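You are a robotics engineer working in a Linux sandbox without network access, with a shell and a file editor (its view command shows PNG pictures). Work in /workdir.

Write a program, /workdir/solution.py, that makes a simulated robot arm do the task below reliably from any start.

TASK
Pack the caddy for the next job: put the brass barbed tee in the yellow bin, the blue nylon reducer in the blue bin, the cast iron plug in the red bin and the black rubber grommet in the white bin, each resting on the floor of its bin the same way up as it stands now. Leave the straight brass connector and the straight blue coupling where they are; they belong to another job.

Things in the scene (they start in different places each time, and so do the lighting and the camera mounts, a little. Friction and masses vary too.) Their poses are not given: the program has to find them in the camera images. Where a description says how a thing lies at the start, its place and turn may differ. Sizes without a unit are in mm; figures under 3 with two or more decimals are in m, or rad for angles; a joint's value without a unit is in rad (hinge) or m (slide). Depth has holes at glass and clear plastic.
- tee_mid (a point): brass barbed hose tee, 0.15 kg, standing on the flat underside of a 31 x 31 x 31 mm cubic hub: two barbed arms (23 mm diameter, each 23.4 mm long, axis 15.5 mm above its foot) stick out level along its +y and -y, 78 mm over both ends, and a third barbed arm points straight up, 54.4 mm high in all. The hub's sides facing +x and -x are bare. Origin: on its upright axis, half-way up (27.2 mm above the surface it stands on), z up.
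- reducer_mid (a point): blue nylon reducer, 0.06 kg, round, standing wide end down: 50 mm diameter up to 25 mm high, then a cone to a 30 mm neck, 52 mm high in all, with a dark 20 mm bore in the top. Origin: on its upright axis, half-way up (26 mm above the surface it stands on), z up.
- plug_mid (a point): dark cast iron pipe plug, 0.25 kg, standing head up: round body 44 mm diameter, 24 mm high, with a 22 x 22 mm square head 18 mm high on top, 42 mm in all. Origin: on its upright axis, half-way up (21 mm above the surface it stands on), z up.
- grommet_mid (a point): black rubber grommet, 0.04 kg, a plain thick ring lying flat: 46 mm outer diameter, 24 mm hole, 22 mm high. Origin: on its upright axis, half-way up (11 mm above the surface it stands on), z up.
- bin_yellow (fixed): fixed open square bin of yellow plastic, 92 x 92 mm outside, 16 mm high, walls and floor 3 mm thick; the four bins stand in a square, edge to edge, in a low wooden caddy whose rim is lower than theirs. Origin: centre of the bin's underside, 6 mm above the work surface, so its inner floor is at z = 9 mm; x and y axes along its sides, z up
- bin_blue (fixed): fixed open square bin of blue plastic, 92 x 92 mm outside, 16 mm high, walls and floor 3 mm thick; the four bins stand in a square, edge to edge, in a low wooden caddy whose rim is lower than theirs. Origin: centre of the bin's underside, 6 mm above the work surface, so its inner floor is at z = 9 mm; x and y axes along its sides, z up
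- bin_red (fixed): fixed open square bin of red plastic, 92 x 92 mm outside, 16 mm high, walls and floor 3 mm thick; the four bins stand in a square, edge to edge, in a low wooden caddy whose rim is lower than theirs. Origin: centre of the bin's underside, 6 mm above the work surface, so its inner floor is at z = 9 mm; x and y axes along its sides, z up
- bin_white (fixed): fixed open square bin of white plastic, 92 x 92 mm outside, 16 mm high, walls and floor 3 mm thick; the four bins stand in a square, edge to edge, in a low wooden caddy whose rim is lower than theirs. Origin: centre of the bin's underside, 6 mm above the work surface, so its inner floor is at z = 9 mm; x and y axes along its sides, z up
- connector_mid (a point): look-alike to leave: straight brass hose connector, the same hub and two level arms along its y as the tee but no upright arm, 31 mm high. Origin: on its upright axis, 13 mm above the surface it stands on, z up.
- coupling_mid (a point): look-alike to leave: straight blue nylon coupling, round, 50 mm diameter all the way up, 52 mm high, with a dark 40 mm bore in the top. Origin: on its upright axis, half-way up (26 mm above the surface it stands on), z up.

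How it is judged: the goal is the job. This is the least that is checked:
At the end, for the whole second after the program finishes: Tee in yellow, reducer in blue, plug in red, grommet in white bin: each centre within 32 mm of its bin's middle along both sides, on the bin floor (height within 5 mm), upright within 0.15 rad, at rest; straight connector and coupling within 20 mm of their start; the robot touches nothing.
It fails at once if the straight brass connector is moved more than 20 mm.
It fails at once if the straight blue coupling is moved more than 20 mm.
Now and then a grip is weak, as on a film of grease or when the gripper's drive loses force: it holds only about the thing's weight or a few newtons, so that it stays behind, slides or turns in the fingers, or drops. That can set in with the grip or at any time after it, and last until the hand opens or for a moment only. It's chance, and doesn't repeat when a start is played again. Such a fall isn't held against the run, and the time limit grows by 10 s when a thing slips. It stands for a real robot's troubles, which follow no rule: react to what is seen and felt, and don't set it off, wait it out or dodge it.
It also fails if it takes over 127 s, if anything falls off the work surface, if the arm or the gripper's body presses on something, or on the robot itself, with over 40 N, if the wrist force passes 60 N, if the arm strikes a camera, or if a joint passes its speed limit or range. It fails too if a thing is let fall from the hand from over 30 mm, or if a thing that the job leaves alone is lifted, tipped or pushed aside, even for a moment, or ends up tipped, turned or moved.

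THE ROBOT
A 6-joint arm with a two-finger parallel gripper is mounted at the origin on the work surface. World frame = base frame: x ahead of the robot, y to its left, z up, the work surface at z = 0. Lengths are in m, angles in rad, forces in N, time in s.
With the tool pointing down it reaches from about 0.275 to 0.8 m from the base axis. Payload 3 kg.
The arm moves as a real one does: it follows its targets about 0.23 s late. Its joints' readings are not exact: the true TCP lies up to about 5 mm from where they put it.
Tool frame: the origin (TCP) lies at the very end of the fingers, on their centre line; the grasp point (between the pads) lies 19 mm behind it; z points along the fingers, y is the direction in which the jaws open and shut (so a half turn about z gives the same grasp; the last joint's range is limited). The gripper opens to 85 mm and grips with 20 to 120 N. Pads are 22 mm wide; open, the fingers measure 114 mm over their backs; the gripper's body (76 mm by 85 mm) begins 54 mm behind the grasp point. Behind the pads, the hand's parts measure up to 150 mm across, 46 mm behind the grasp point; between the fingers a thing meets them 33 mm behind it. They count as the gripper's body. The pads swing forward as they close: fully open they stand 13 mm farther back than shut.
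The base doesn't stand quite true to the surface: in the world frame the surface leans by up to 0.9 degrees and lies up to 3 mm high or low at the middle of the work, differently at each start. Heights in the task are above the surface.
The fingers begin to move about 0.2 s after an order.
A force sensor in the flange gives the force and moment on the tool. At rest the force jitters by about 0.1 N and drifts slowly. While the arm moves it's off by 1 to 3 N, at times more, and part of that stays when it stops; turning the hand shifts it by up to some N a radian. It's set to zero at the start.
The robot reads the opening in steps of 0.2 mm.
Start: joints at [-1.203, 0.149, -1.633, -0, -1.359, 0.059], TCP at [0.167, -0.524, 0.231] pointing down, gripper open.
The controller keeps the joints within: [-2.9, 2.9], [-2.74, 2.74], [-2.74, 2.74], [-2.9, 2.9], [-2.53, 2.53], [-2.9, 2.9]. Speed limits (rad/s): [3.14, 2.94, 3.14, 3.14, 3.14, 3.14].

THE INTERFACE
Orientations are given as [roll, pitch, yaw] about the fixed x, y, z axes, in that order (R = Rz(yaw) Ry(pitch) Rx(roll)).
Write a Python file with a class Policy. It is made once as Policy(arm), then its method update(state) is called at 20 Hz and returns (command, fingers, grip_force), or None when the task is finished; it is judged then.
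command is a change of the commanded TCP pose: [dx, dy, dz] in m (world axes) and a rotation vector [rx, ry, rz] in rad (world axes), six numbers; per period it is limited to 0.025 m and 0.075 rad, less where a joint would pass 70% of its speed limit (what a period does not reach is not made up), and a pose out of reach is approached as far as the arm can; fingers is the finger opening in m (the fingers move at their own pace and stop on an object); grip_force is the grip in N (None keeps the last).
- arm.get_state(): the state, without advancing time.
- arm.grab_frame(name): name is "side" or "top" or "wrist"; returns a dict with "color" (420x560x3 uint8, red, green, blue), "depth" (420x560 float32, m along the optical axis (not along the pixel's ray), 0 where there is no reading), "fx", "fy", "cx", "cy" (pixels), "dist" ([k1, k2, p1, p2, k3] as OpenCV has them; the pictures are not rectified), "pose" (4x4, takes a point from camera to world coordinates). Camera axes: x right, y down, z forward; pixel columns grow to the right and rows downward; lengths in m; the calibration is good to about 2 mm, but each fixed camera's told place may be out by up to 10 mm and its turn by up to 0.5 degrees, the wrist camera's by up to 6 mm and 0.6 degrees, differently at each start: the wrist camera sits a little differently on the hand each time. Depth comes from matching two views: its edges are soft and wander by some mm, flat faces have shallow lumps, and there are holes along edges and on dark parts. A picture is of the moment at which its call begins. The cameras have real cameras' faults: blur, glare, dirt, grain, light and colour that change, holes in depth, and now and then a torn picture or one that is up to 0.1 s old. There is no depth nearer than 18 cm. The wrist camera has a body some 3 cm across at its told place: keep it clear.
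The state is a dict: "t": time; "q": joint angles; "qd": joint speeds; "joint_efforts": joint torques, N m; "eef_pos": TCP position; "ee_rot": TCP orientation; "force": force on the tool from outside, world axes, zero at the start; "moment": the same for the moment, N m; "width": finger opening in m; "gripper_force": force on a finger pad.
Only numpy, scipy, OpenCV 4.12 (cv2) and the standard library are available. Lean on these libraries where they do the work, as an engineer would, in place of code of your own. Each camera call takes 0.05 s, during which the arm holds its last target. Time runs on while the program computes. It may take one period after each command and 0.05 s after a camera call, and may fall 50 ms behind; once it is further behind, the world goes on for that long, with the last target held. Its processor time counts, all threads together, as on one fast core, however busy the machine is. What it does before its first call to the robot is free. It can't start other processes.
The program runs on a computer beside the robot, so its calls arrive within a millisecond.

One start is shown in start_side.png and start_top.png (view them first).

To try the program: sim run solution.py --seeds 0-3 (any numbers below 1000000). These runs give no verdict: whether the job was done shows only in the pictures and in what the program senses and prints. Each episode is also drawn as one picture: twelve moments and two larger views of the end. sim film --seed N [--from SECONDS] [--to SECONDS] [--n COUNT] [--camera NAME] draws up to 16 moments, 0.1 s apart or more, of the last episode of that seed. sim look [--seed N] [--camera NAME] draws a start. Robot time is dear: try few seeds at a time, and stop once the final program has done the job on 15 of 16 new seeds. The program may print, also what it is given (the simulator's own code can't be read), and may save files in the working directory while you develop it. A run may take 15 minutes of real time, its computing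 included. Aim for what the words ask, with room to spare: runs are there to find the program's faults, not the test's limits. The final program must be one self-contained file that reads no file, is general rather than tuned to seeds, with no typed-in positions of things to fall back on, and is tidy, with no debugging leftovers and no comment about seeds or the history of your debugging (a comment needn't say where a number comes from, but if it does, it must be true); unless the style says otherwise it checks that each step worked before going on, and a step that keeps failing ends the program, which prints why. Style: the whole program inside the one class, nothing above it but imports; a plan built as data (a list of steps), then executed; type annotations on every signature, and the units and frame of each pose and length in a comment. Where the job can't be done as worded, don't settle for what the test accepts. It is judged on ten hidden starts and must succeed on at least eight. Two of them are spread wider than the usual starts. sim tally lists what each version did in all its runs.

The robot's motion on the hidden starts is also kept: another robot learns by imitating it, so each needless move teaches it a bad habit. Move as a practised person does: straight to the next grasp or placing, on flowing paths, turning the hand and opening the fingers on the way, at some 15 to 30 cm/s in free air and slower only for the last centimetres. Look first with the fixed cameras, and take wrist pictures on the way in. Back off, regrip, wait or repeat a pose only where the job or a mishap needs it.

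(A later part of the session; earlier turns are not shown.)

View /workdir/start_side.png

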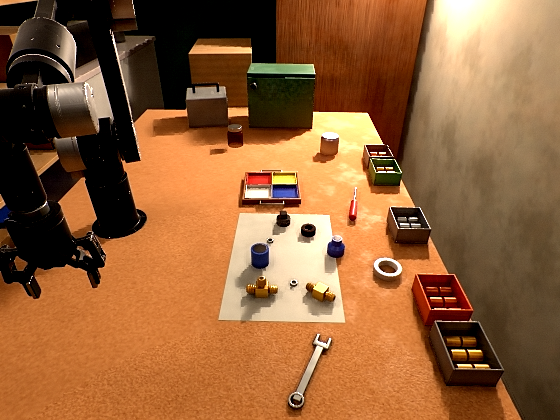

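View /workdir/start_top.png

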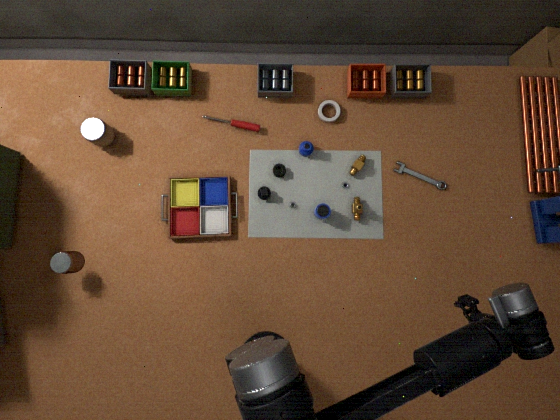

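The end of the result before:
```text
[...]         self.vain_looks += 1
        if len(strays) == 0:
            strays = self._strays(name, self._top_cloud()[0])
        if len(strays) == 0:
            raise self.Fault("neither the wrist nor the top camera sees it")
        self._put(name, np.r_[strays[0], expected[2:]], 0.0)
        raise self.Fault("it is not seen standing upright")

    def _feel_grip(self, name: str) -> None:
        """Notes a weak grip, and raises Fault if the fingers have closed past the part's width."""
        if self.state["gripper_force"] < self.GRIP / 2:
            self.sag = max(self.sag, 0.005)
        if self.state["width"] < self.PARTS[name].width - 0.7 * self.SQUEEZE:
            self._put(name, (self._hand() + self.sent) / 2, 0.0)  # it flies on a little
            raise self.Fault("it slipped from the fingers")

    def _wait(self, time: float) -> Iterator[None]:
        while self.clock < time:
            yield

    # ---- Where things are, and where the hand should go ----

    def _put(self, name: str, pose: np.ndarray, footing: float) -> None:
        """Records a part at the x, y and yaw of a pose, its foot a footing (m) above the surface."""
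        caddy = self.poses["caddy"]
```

```bash
cd /workdir; time sim run solution.py --seeds 100-107; cat > ends.py <<'E'
import cv2,numpy as np,glob,sys,os
fs=[max(glob.glob(f'pics/film_*_{k}.png'),key=os.path.getmtime) for k in range(int(sys.argv[1]),int(sys.argv[2])+1)]
ims=[np.hstack([cv2.imread(f)[675:,40:560],cv2.resize(cv2.imread(f)[790:1030,740:1060],(600,450))]) for f in fs]
cv2.imwrite('a.png',np.vstack([np.hstack(ims[i:i+2]) for i in range(0,len(ims),2)]))
E
python3 ends.py 100 107
```

View /workdir/a.png

```text
seed 100: ran (31.3 s, 0.2 s of it while the program computed)
  peaks (forces smoothed over 0.04 s; joint_speed as a share of its limit): {'wrist_N': 18.31, 'joint_speed': 0.25}
  printed:
    done: all four parts were seen standing in their bins
seed 101: ran (31.47 s, 0.17 s of it while the program computed)
  peaks (forces smoothed over 0.04 s; joint_speed as a share of its limit): {'wrist_N': 19.44, 'joint_speed': 0.33}
  printed:
    done: all four parts were seen standing in their bins
seed 102: ran (34.22 s, 0.22 s of it while the program computed)
  peaks (forces smoothed over 0.04 s; joint_speed as a share of its limit): {'wrist_N': 20.64, 'joint_speed': 0.28}
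  printed:
    done: all four parts were seen standing in their bins
seed 103: ran (33.8 s, 0.45 s of it while the program computed)
  peaks (forces smoothed over 0.04 s; joint_speed as a share of its limit): {'wrist_N': 20.9, 'joint_speed': 0.29}
  printed:
    done: all four parts were seen standing in their bins
seed 104: ran (33.56 s, 0.46 s of it while the program computed)
  peaks (forces smoothed over 0.04 s; joint_speed as a share of its limit): {'wrist_N': 22.18, 'joint_speed': 0.31}
  printed:
    done: all four parts were seen standing in their bins
seed 105: ran (30.98 s, 0.48 s of it while the program computed)
  peaks (forces smoothed over 0.04 s; joint_speed as a share of its limit): {'wrist_N': 18.87, 'joint_speed': 0.21}
  printed:
    done: all four parts were seen standing in their bins
seed 106: ran (31.52 s, 0.28 s of it while the program computed)
  peaks (forces smoothed over 0.04 s; joint_speed as a share of its limit): {'wrist_N': 16.71, 'joint_speed': 0.37}
  printed:
    done: all four parts were seen standing in their bins
seed 107: ran (34.16 s, 0.21 s of it while the program computed)
  peaks (forces smoothed over 0.04 s; joint_speed as a share of its limit): {'wrist_N': 18.24, 'joint_speed': 0.21}
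  printed:
    done: all four parts were seen standing in their bins
seed 100 drawn, picture: /workdir/pics/film_41_100.png
seed 101 drawn, picture: /workdir/pics/film_41_101.png
seed 102 drawn, picture: /workdir/pics/film_41_102.png
seed 103 drawn, picture: /workdir/pics/film_41_103.png
seed 104 drawn, picture: /workdir/pics/film_41_104.png
seed 105 drawn, picture: /workdir/pics/film_41_105.png
seed 106 drawn, picture: /workdir/pics/film_41_106.png
seed 107 drawn, picture: /workdir/pics/film_41_107.png
8 run

real	5m27.276s
user	0m0.058s
sys	0m0.029s
```

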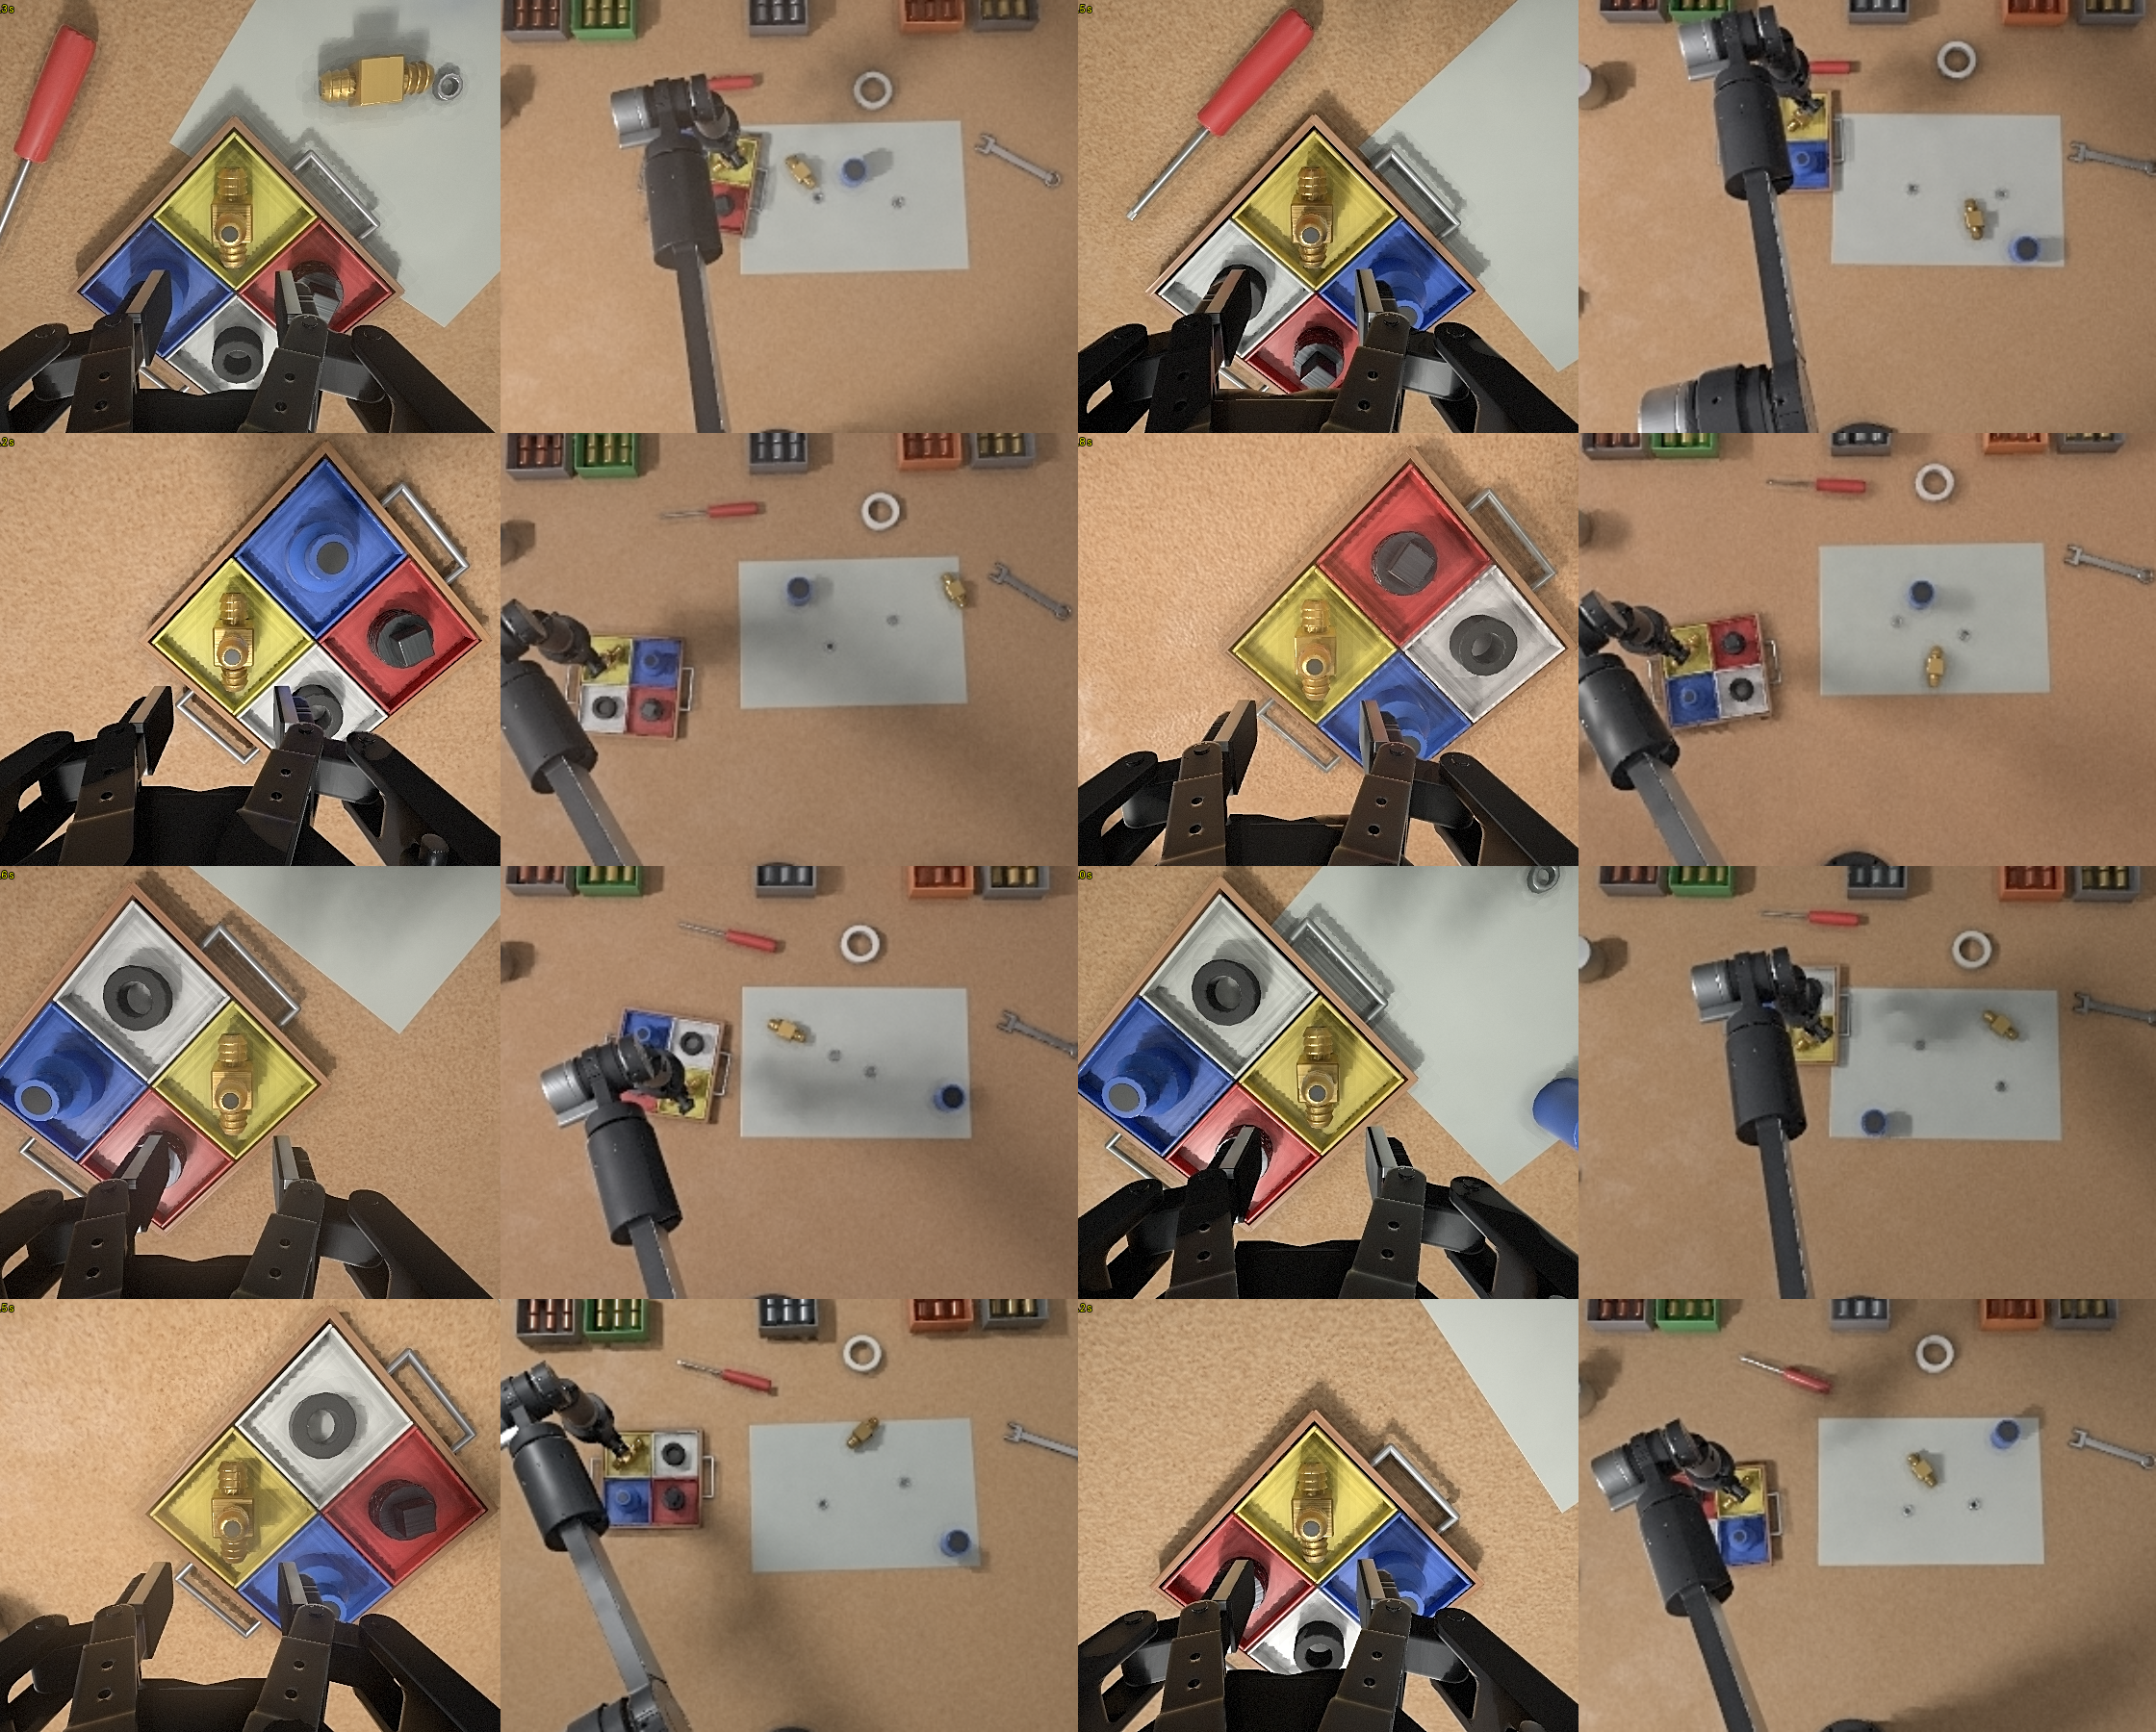

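```bash
cd /workdir; sim run solution.py --seeds 13 | grep -v drawn; sim run solution.py --seeds 108-115 | grep -v drawn; python3 ends.py 108 115; sim tally
```

View /workdir/a.png

```text
seed 13: ran (38.08 s, 0.18 s of it while the program computed)
  peaks (forces smoothed over 0.04 s; joint_speed as a share of its limit): {'wrist_N': 14.63, 'joint_speed': 0.18}
  printed:
    29.0 s, tee: it slipped from the fingers
    done: all four parts were seen standing in their bins
1 run
seed 108: ran (35.38 s, 0.13 s of it while the program computed)
  peaks (forces smoothed over 0.04 s; joint_speed as a share of its limit): {'wrist_N': 21.8, 'joint_speed': 0.18}
  printed:
    done: all four parts were seen standing in their bins
seed 109: ran (32.81 s, 0.26 s of it while the program computed)
  peaks (forces smoothed over 0.04 s; joint_speed as a share of its limit): {'wrist_N': 30.86, 'joint_speed': 0.19}
  printed:
    done: all four parts were seen standing in their bins
seed 110: ran (31.49 s, 0.29 s of it while the program computed)
  peaks (forces smoothed over 0.04 s; joint_speed as a share of its limit): {'wrist_N': 18.35, 'joint_speed': 0.29}
  printed:
    done: all four parts were seen standing in their bins
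seed 111: ran (34.14 s, 0.49 s of it while the program computed)
  peaks (forces smoothed over 0.04 s; joint_speed as a share of its limit): {'wrist_N': 17.39, 'joint_speed': 0.21}
  printed:
    done: all four parts were seen standing in their bins
seed 112: ran (39.62 s, 0.27 s of it while the program computed)
  peaks (forces smoothed over 0.04 s; joint_speed as a share of its limit): {'wrist_N': 18.27, 'joint_speed': 0.46}
  printed:
    13.5 s, plug: it slipped from the fingers
    done: all four parts were seen standing in their bins
seed 113: ran (32.99 s, 0.24 s of it while the program computed)
  peaks (forces smoothed over 0.04 s; joint_speed as a share of its limit): {'wrist_N': 18.53, 'joint_speed': 0.45}
  printed:
    done: all four parts were seen standing in their bins
seed 114: ran (33.18 s, 0.18 s of it while the program computed)
  peaks (forces smoothed over 0.04 s; joint_speed as a share of its limit): {'wrist_N': 18.22, 'joint_speed': 0.19}
  printed:
    done: all four parts were seen standing in their bins
seed 115: ran (34.21 s, 0.46 s of it while the program computed)
  peaks (forces smoothed over 0.04 s; joint_speed as a share of its limit): {'wrist_N': 20.38, 'joint_speed': 0.21}
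  printed:
    done: all four parts were seen standing in their bins
8 run
version 1, cap.py: 8 runs, on seeds 0-7; peak wrist force 0 N, highest fall 0 mm, largest shift of a thing to be left alone 0 mm
version 2, ex.py: 2 runs, on seeds 0,5; peak wrist force 46 N, highest fall 0 mm, largest shift of a thing to be left alone 0 mm
version 3, dev.py: 7 runs, on seeds 0-6; peak wrist force 31 N, highest fall 0 mm, largest shift of a thing to be left alone 0 mm
version 4, dev.py: 3 runs, on seeds 7-9; peak wrist force 22 N, highest fall 0 mm, largest shift of a thing to be left alone 0 mm
version 5, drop.py: 4 runs, on seeds 10-13; peak wrist force 63 N, highest fall 63 mm, largest shift of a thing to be left alone 0 mm
version 6, drop.py: 4 runs, on seeds 14-17; peak wrist force 62 N, highest fall 55 mm, largest shift of a thing to be left alone 0 mm
version 7, miss.py: 4 runs, on seeds 16-18; peak wrist force 60 N, highest fall 1 mm, largest shift of a thing to be left alone 0 mm
version 8, blind.py: 1 runs, on seeds 13; peak wrist force 13 N, highest fall 48 mm, largest shift of a thing to be left alone 0 mm
version 9, solution.py as it stands: 17 runs, on seeds 13,100-115; peak wrist force 31 N, highest fall 0 mm, largest shift of a thing to be left alone 0 mm
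```

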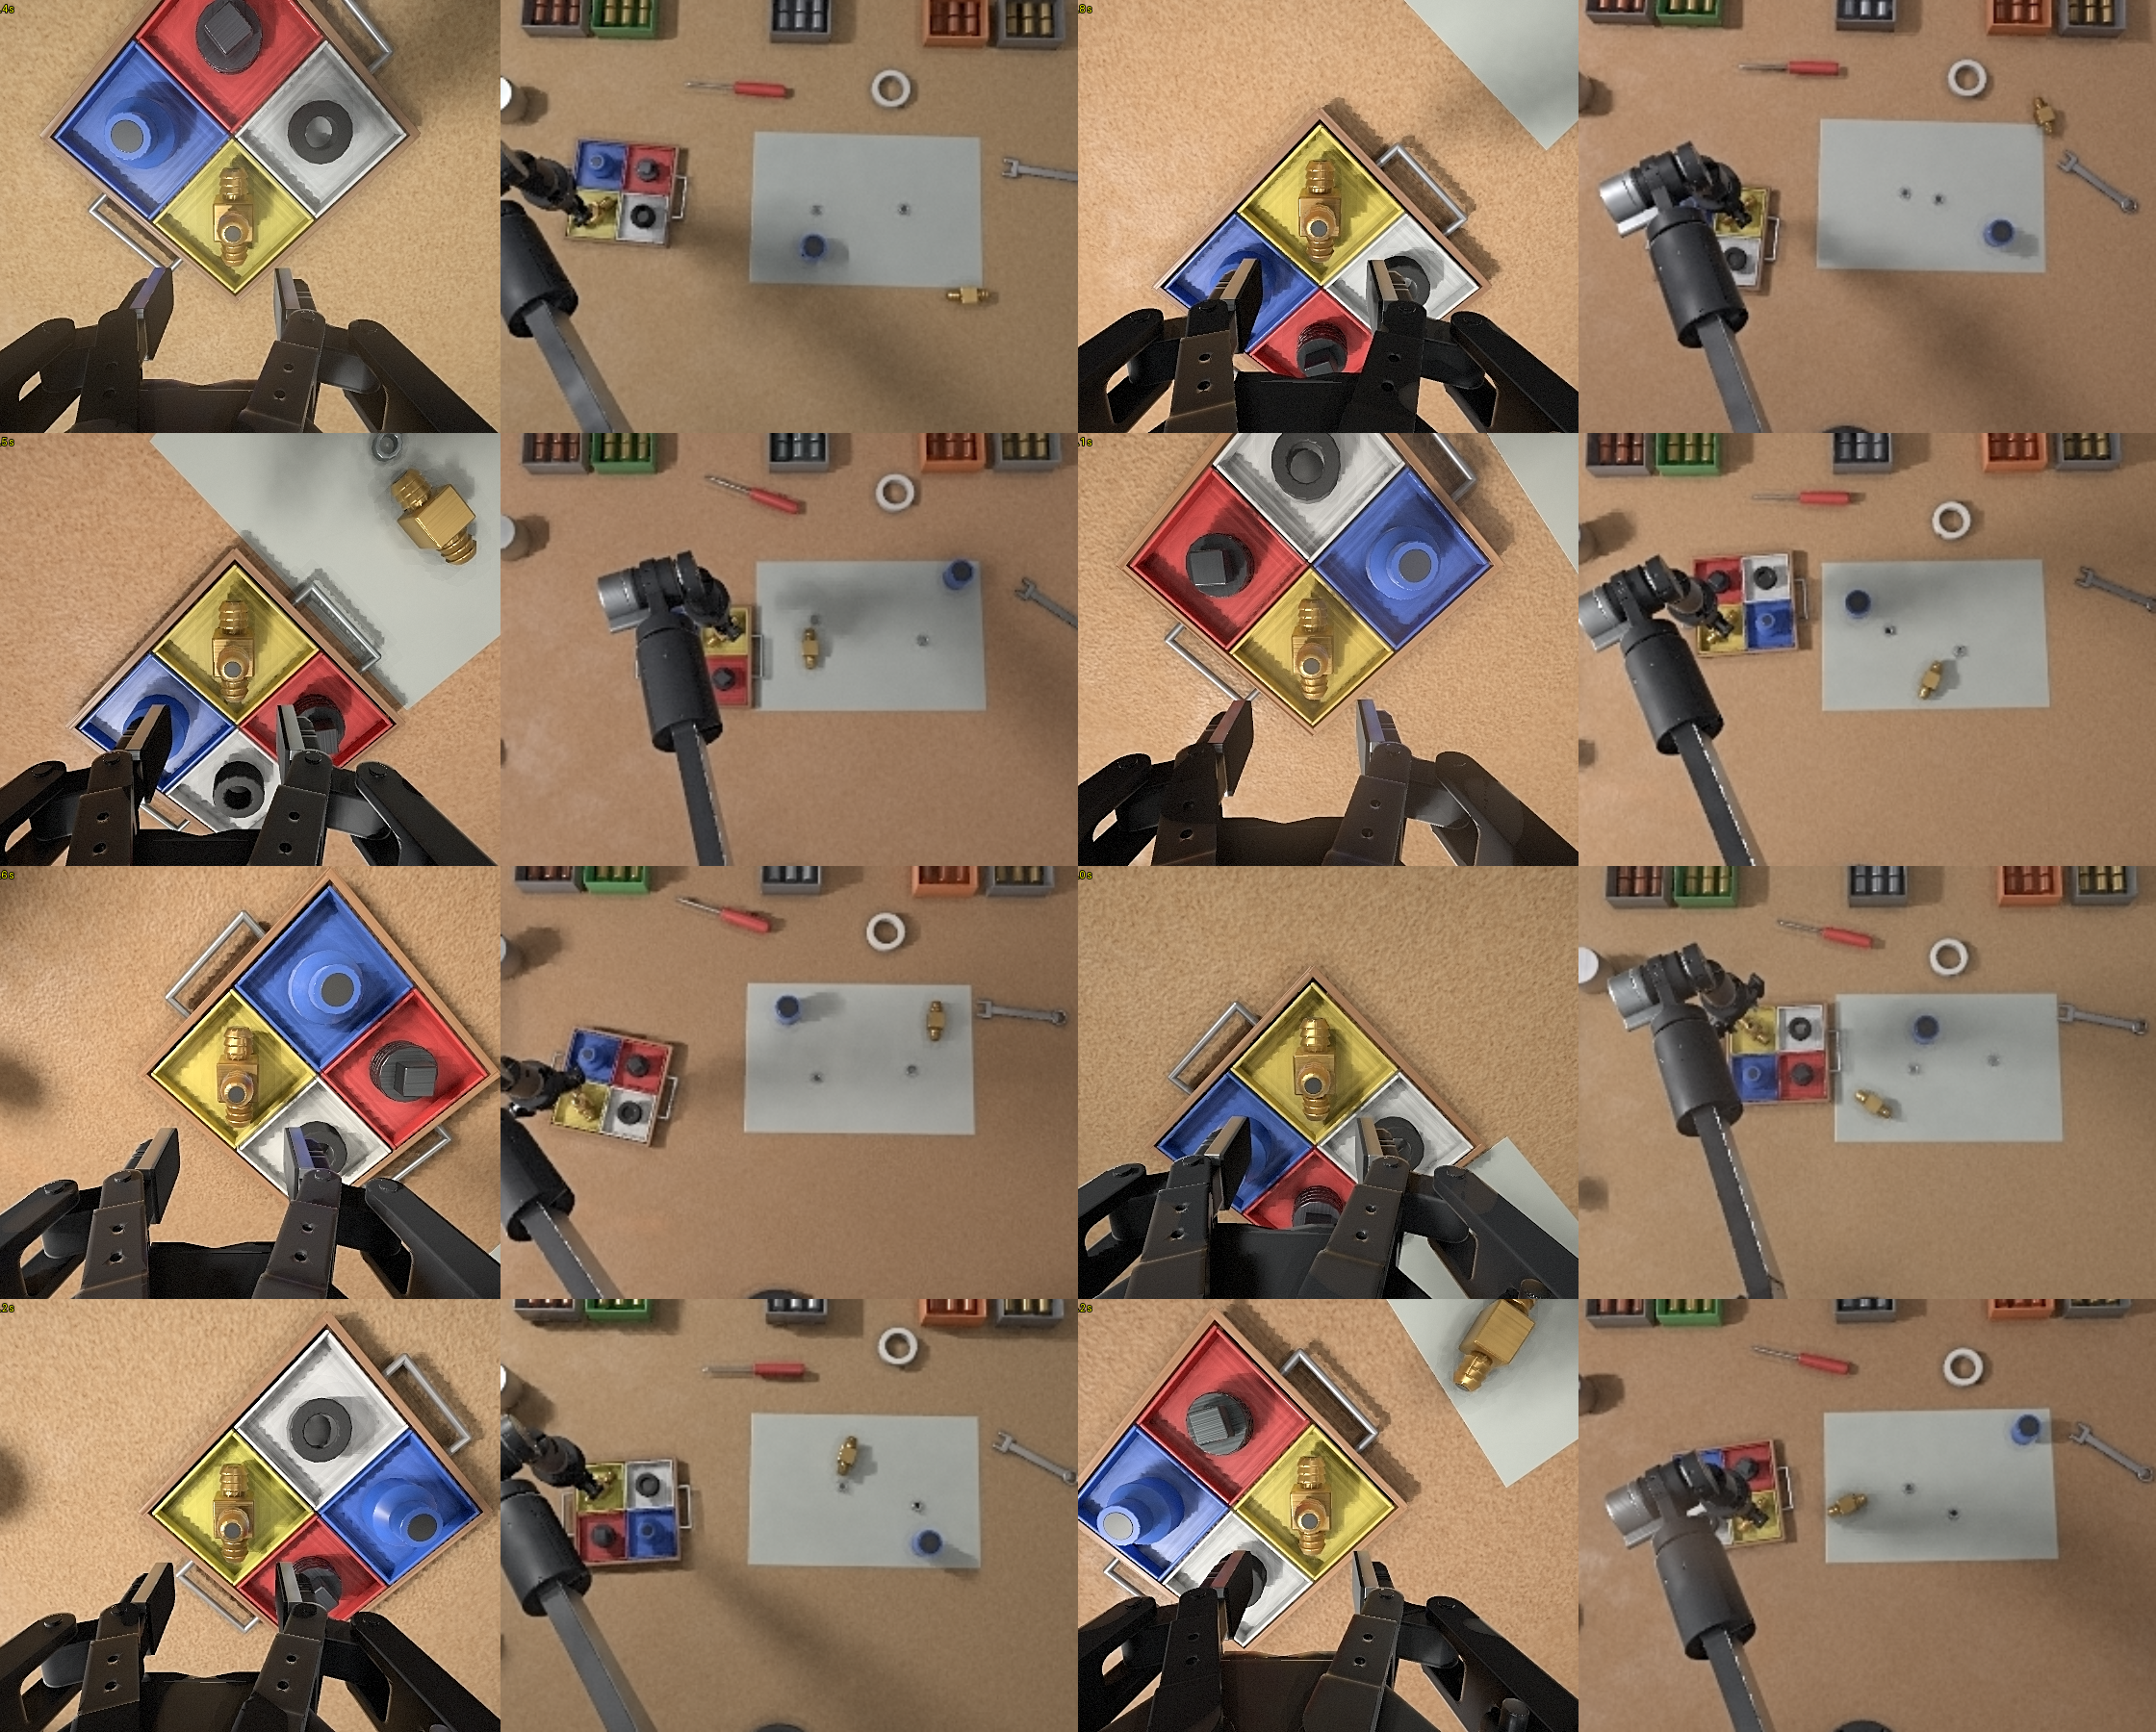

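```bash
cd /workdir; a=$(sim film --seed 112 --from 12.8 --to 14.9 --n 8 --camera wrist | cut -d' ' -f2); b=$(sim film --seed 13 --from 28.3 --to 30.4 --n 8 --camera wrist| cut -d' ' -f2); python3 - $a $b <<'E'
import cv2,numpy as np,sys,glob,os,ast
f=max(glob.glob('pics/film_*_13.png'),key=os.path.getmtime)
cv2.imwrite('a.png',np.vstack([cv2.imread(sys.argv[1]),cv2.imread(sys.argv[2]),cv2.imread(f)[675:]]))
t=ast.parse(open('solution.py').read());print([type(n).__name__ for n in t.body])
print('unannotated:',[n.name for n in ast.walk(t) if isinstance(n,ast.FunctionDef) and (n.returns is None or any(a.annotation is None and a.arg!='self' for a in n.args.args))])
E
grep -n -i -E 'seed|debug|open\(|lambda' solution.py; mkdir -p dev; mv $(ls *.py | grep -v solution.py) data runs b.png dev/; ls; sim tally | tail -1
```

View /workdir/a.png

```text
['ImportFrom', 'Import', 'Import', 'ImportFrom', 'ImportFrom', 'ImportFrom', 'ImportFrom', 'ClassDef']
unannotated: []
a.png
dev
pics
solution.py
start_side.png
start_top.png
version 9, solution.py as it stands: 17 runs, on seeds 13,100-115; peak wrist force 31 N, highest fall 0 mm, largest shift of a thing to be left alone 0 mm
```

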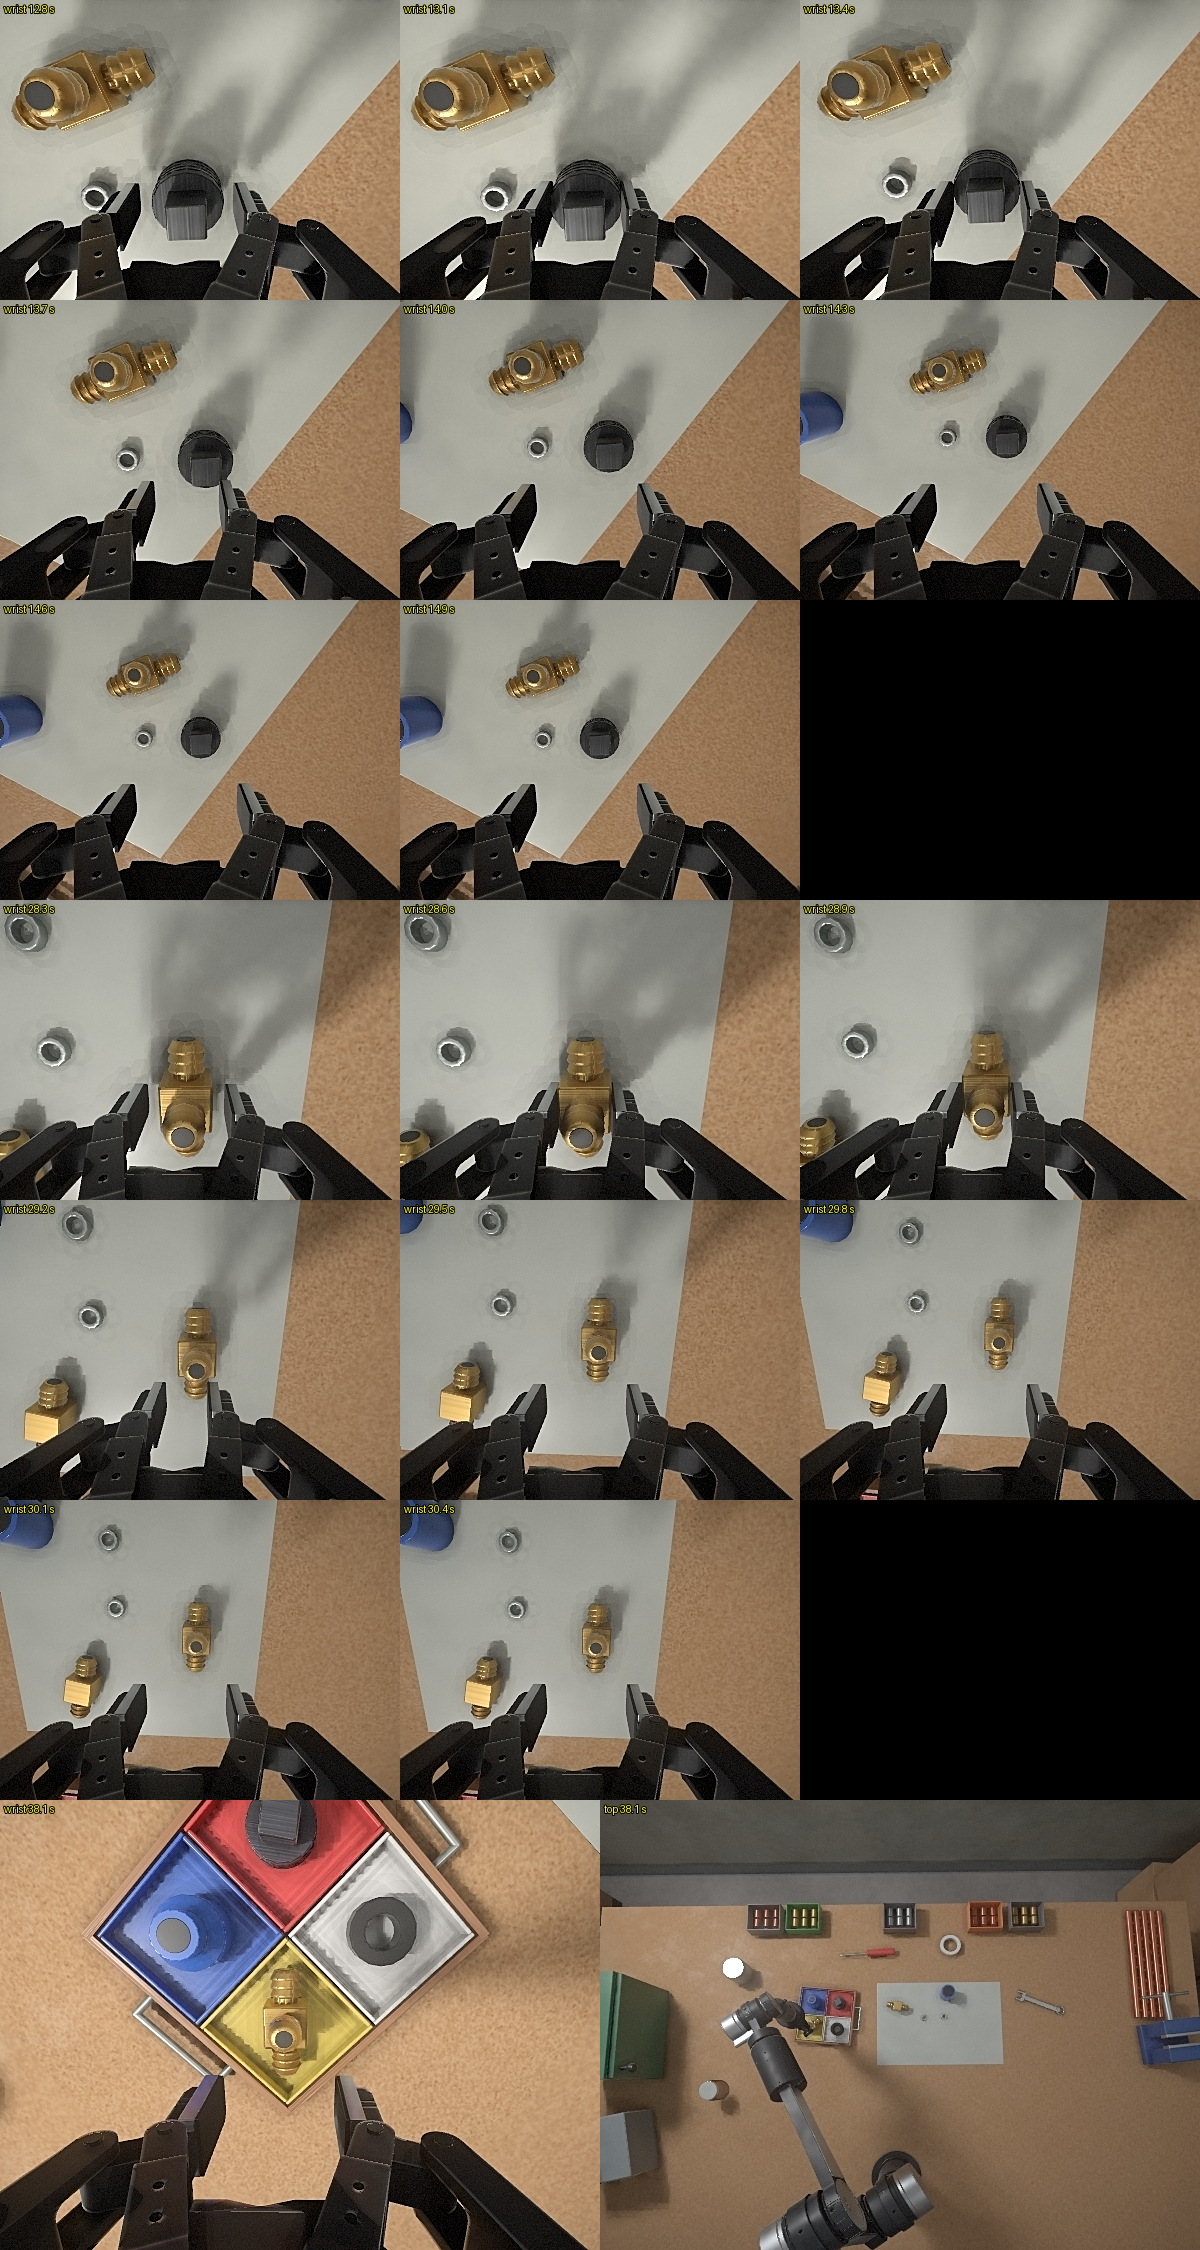

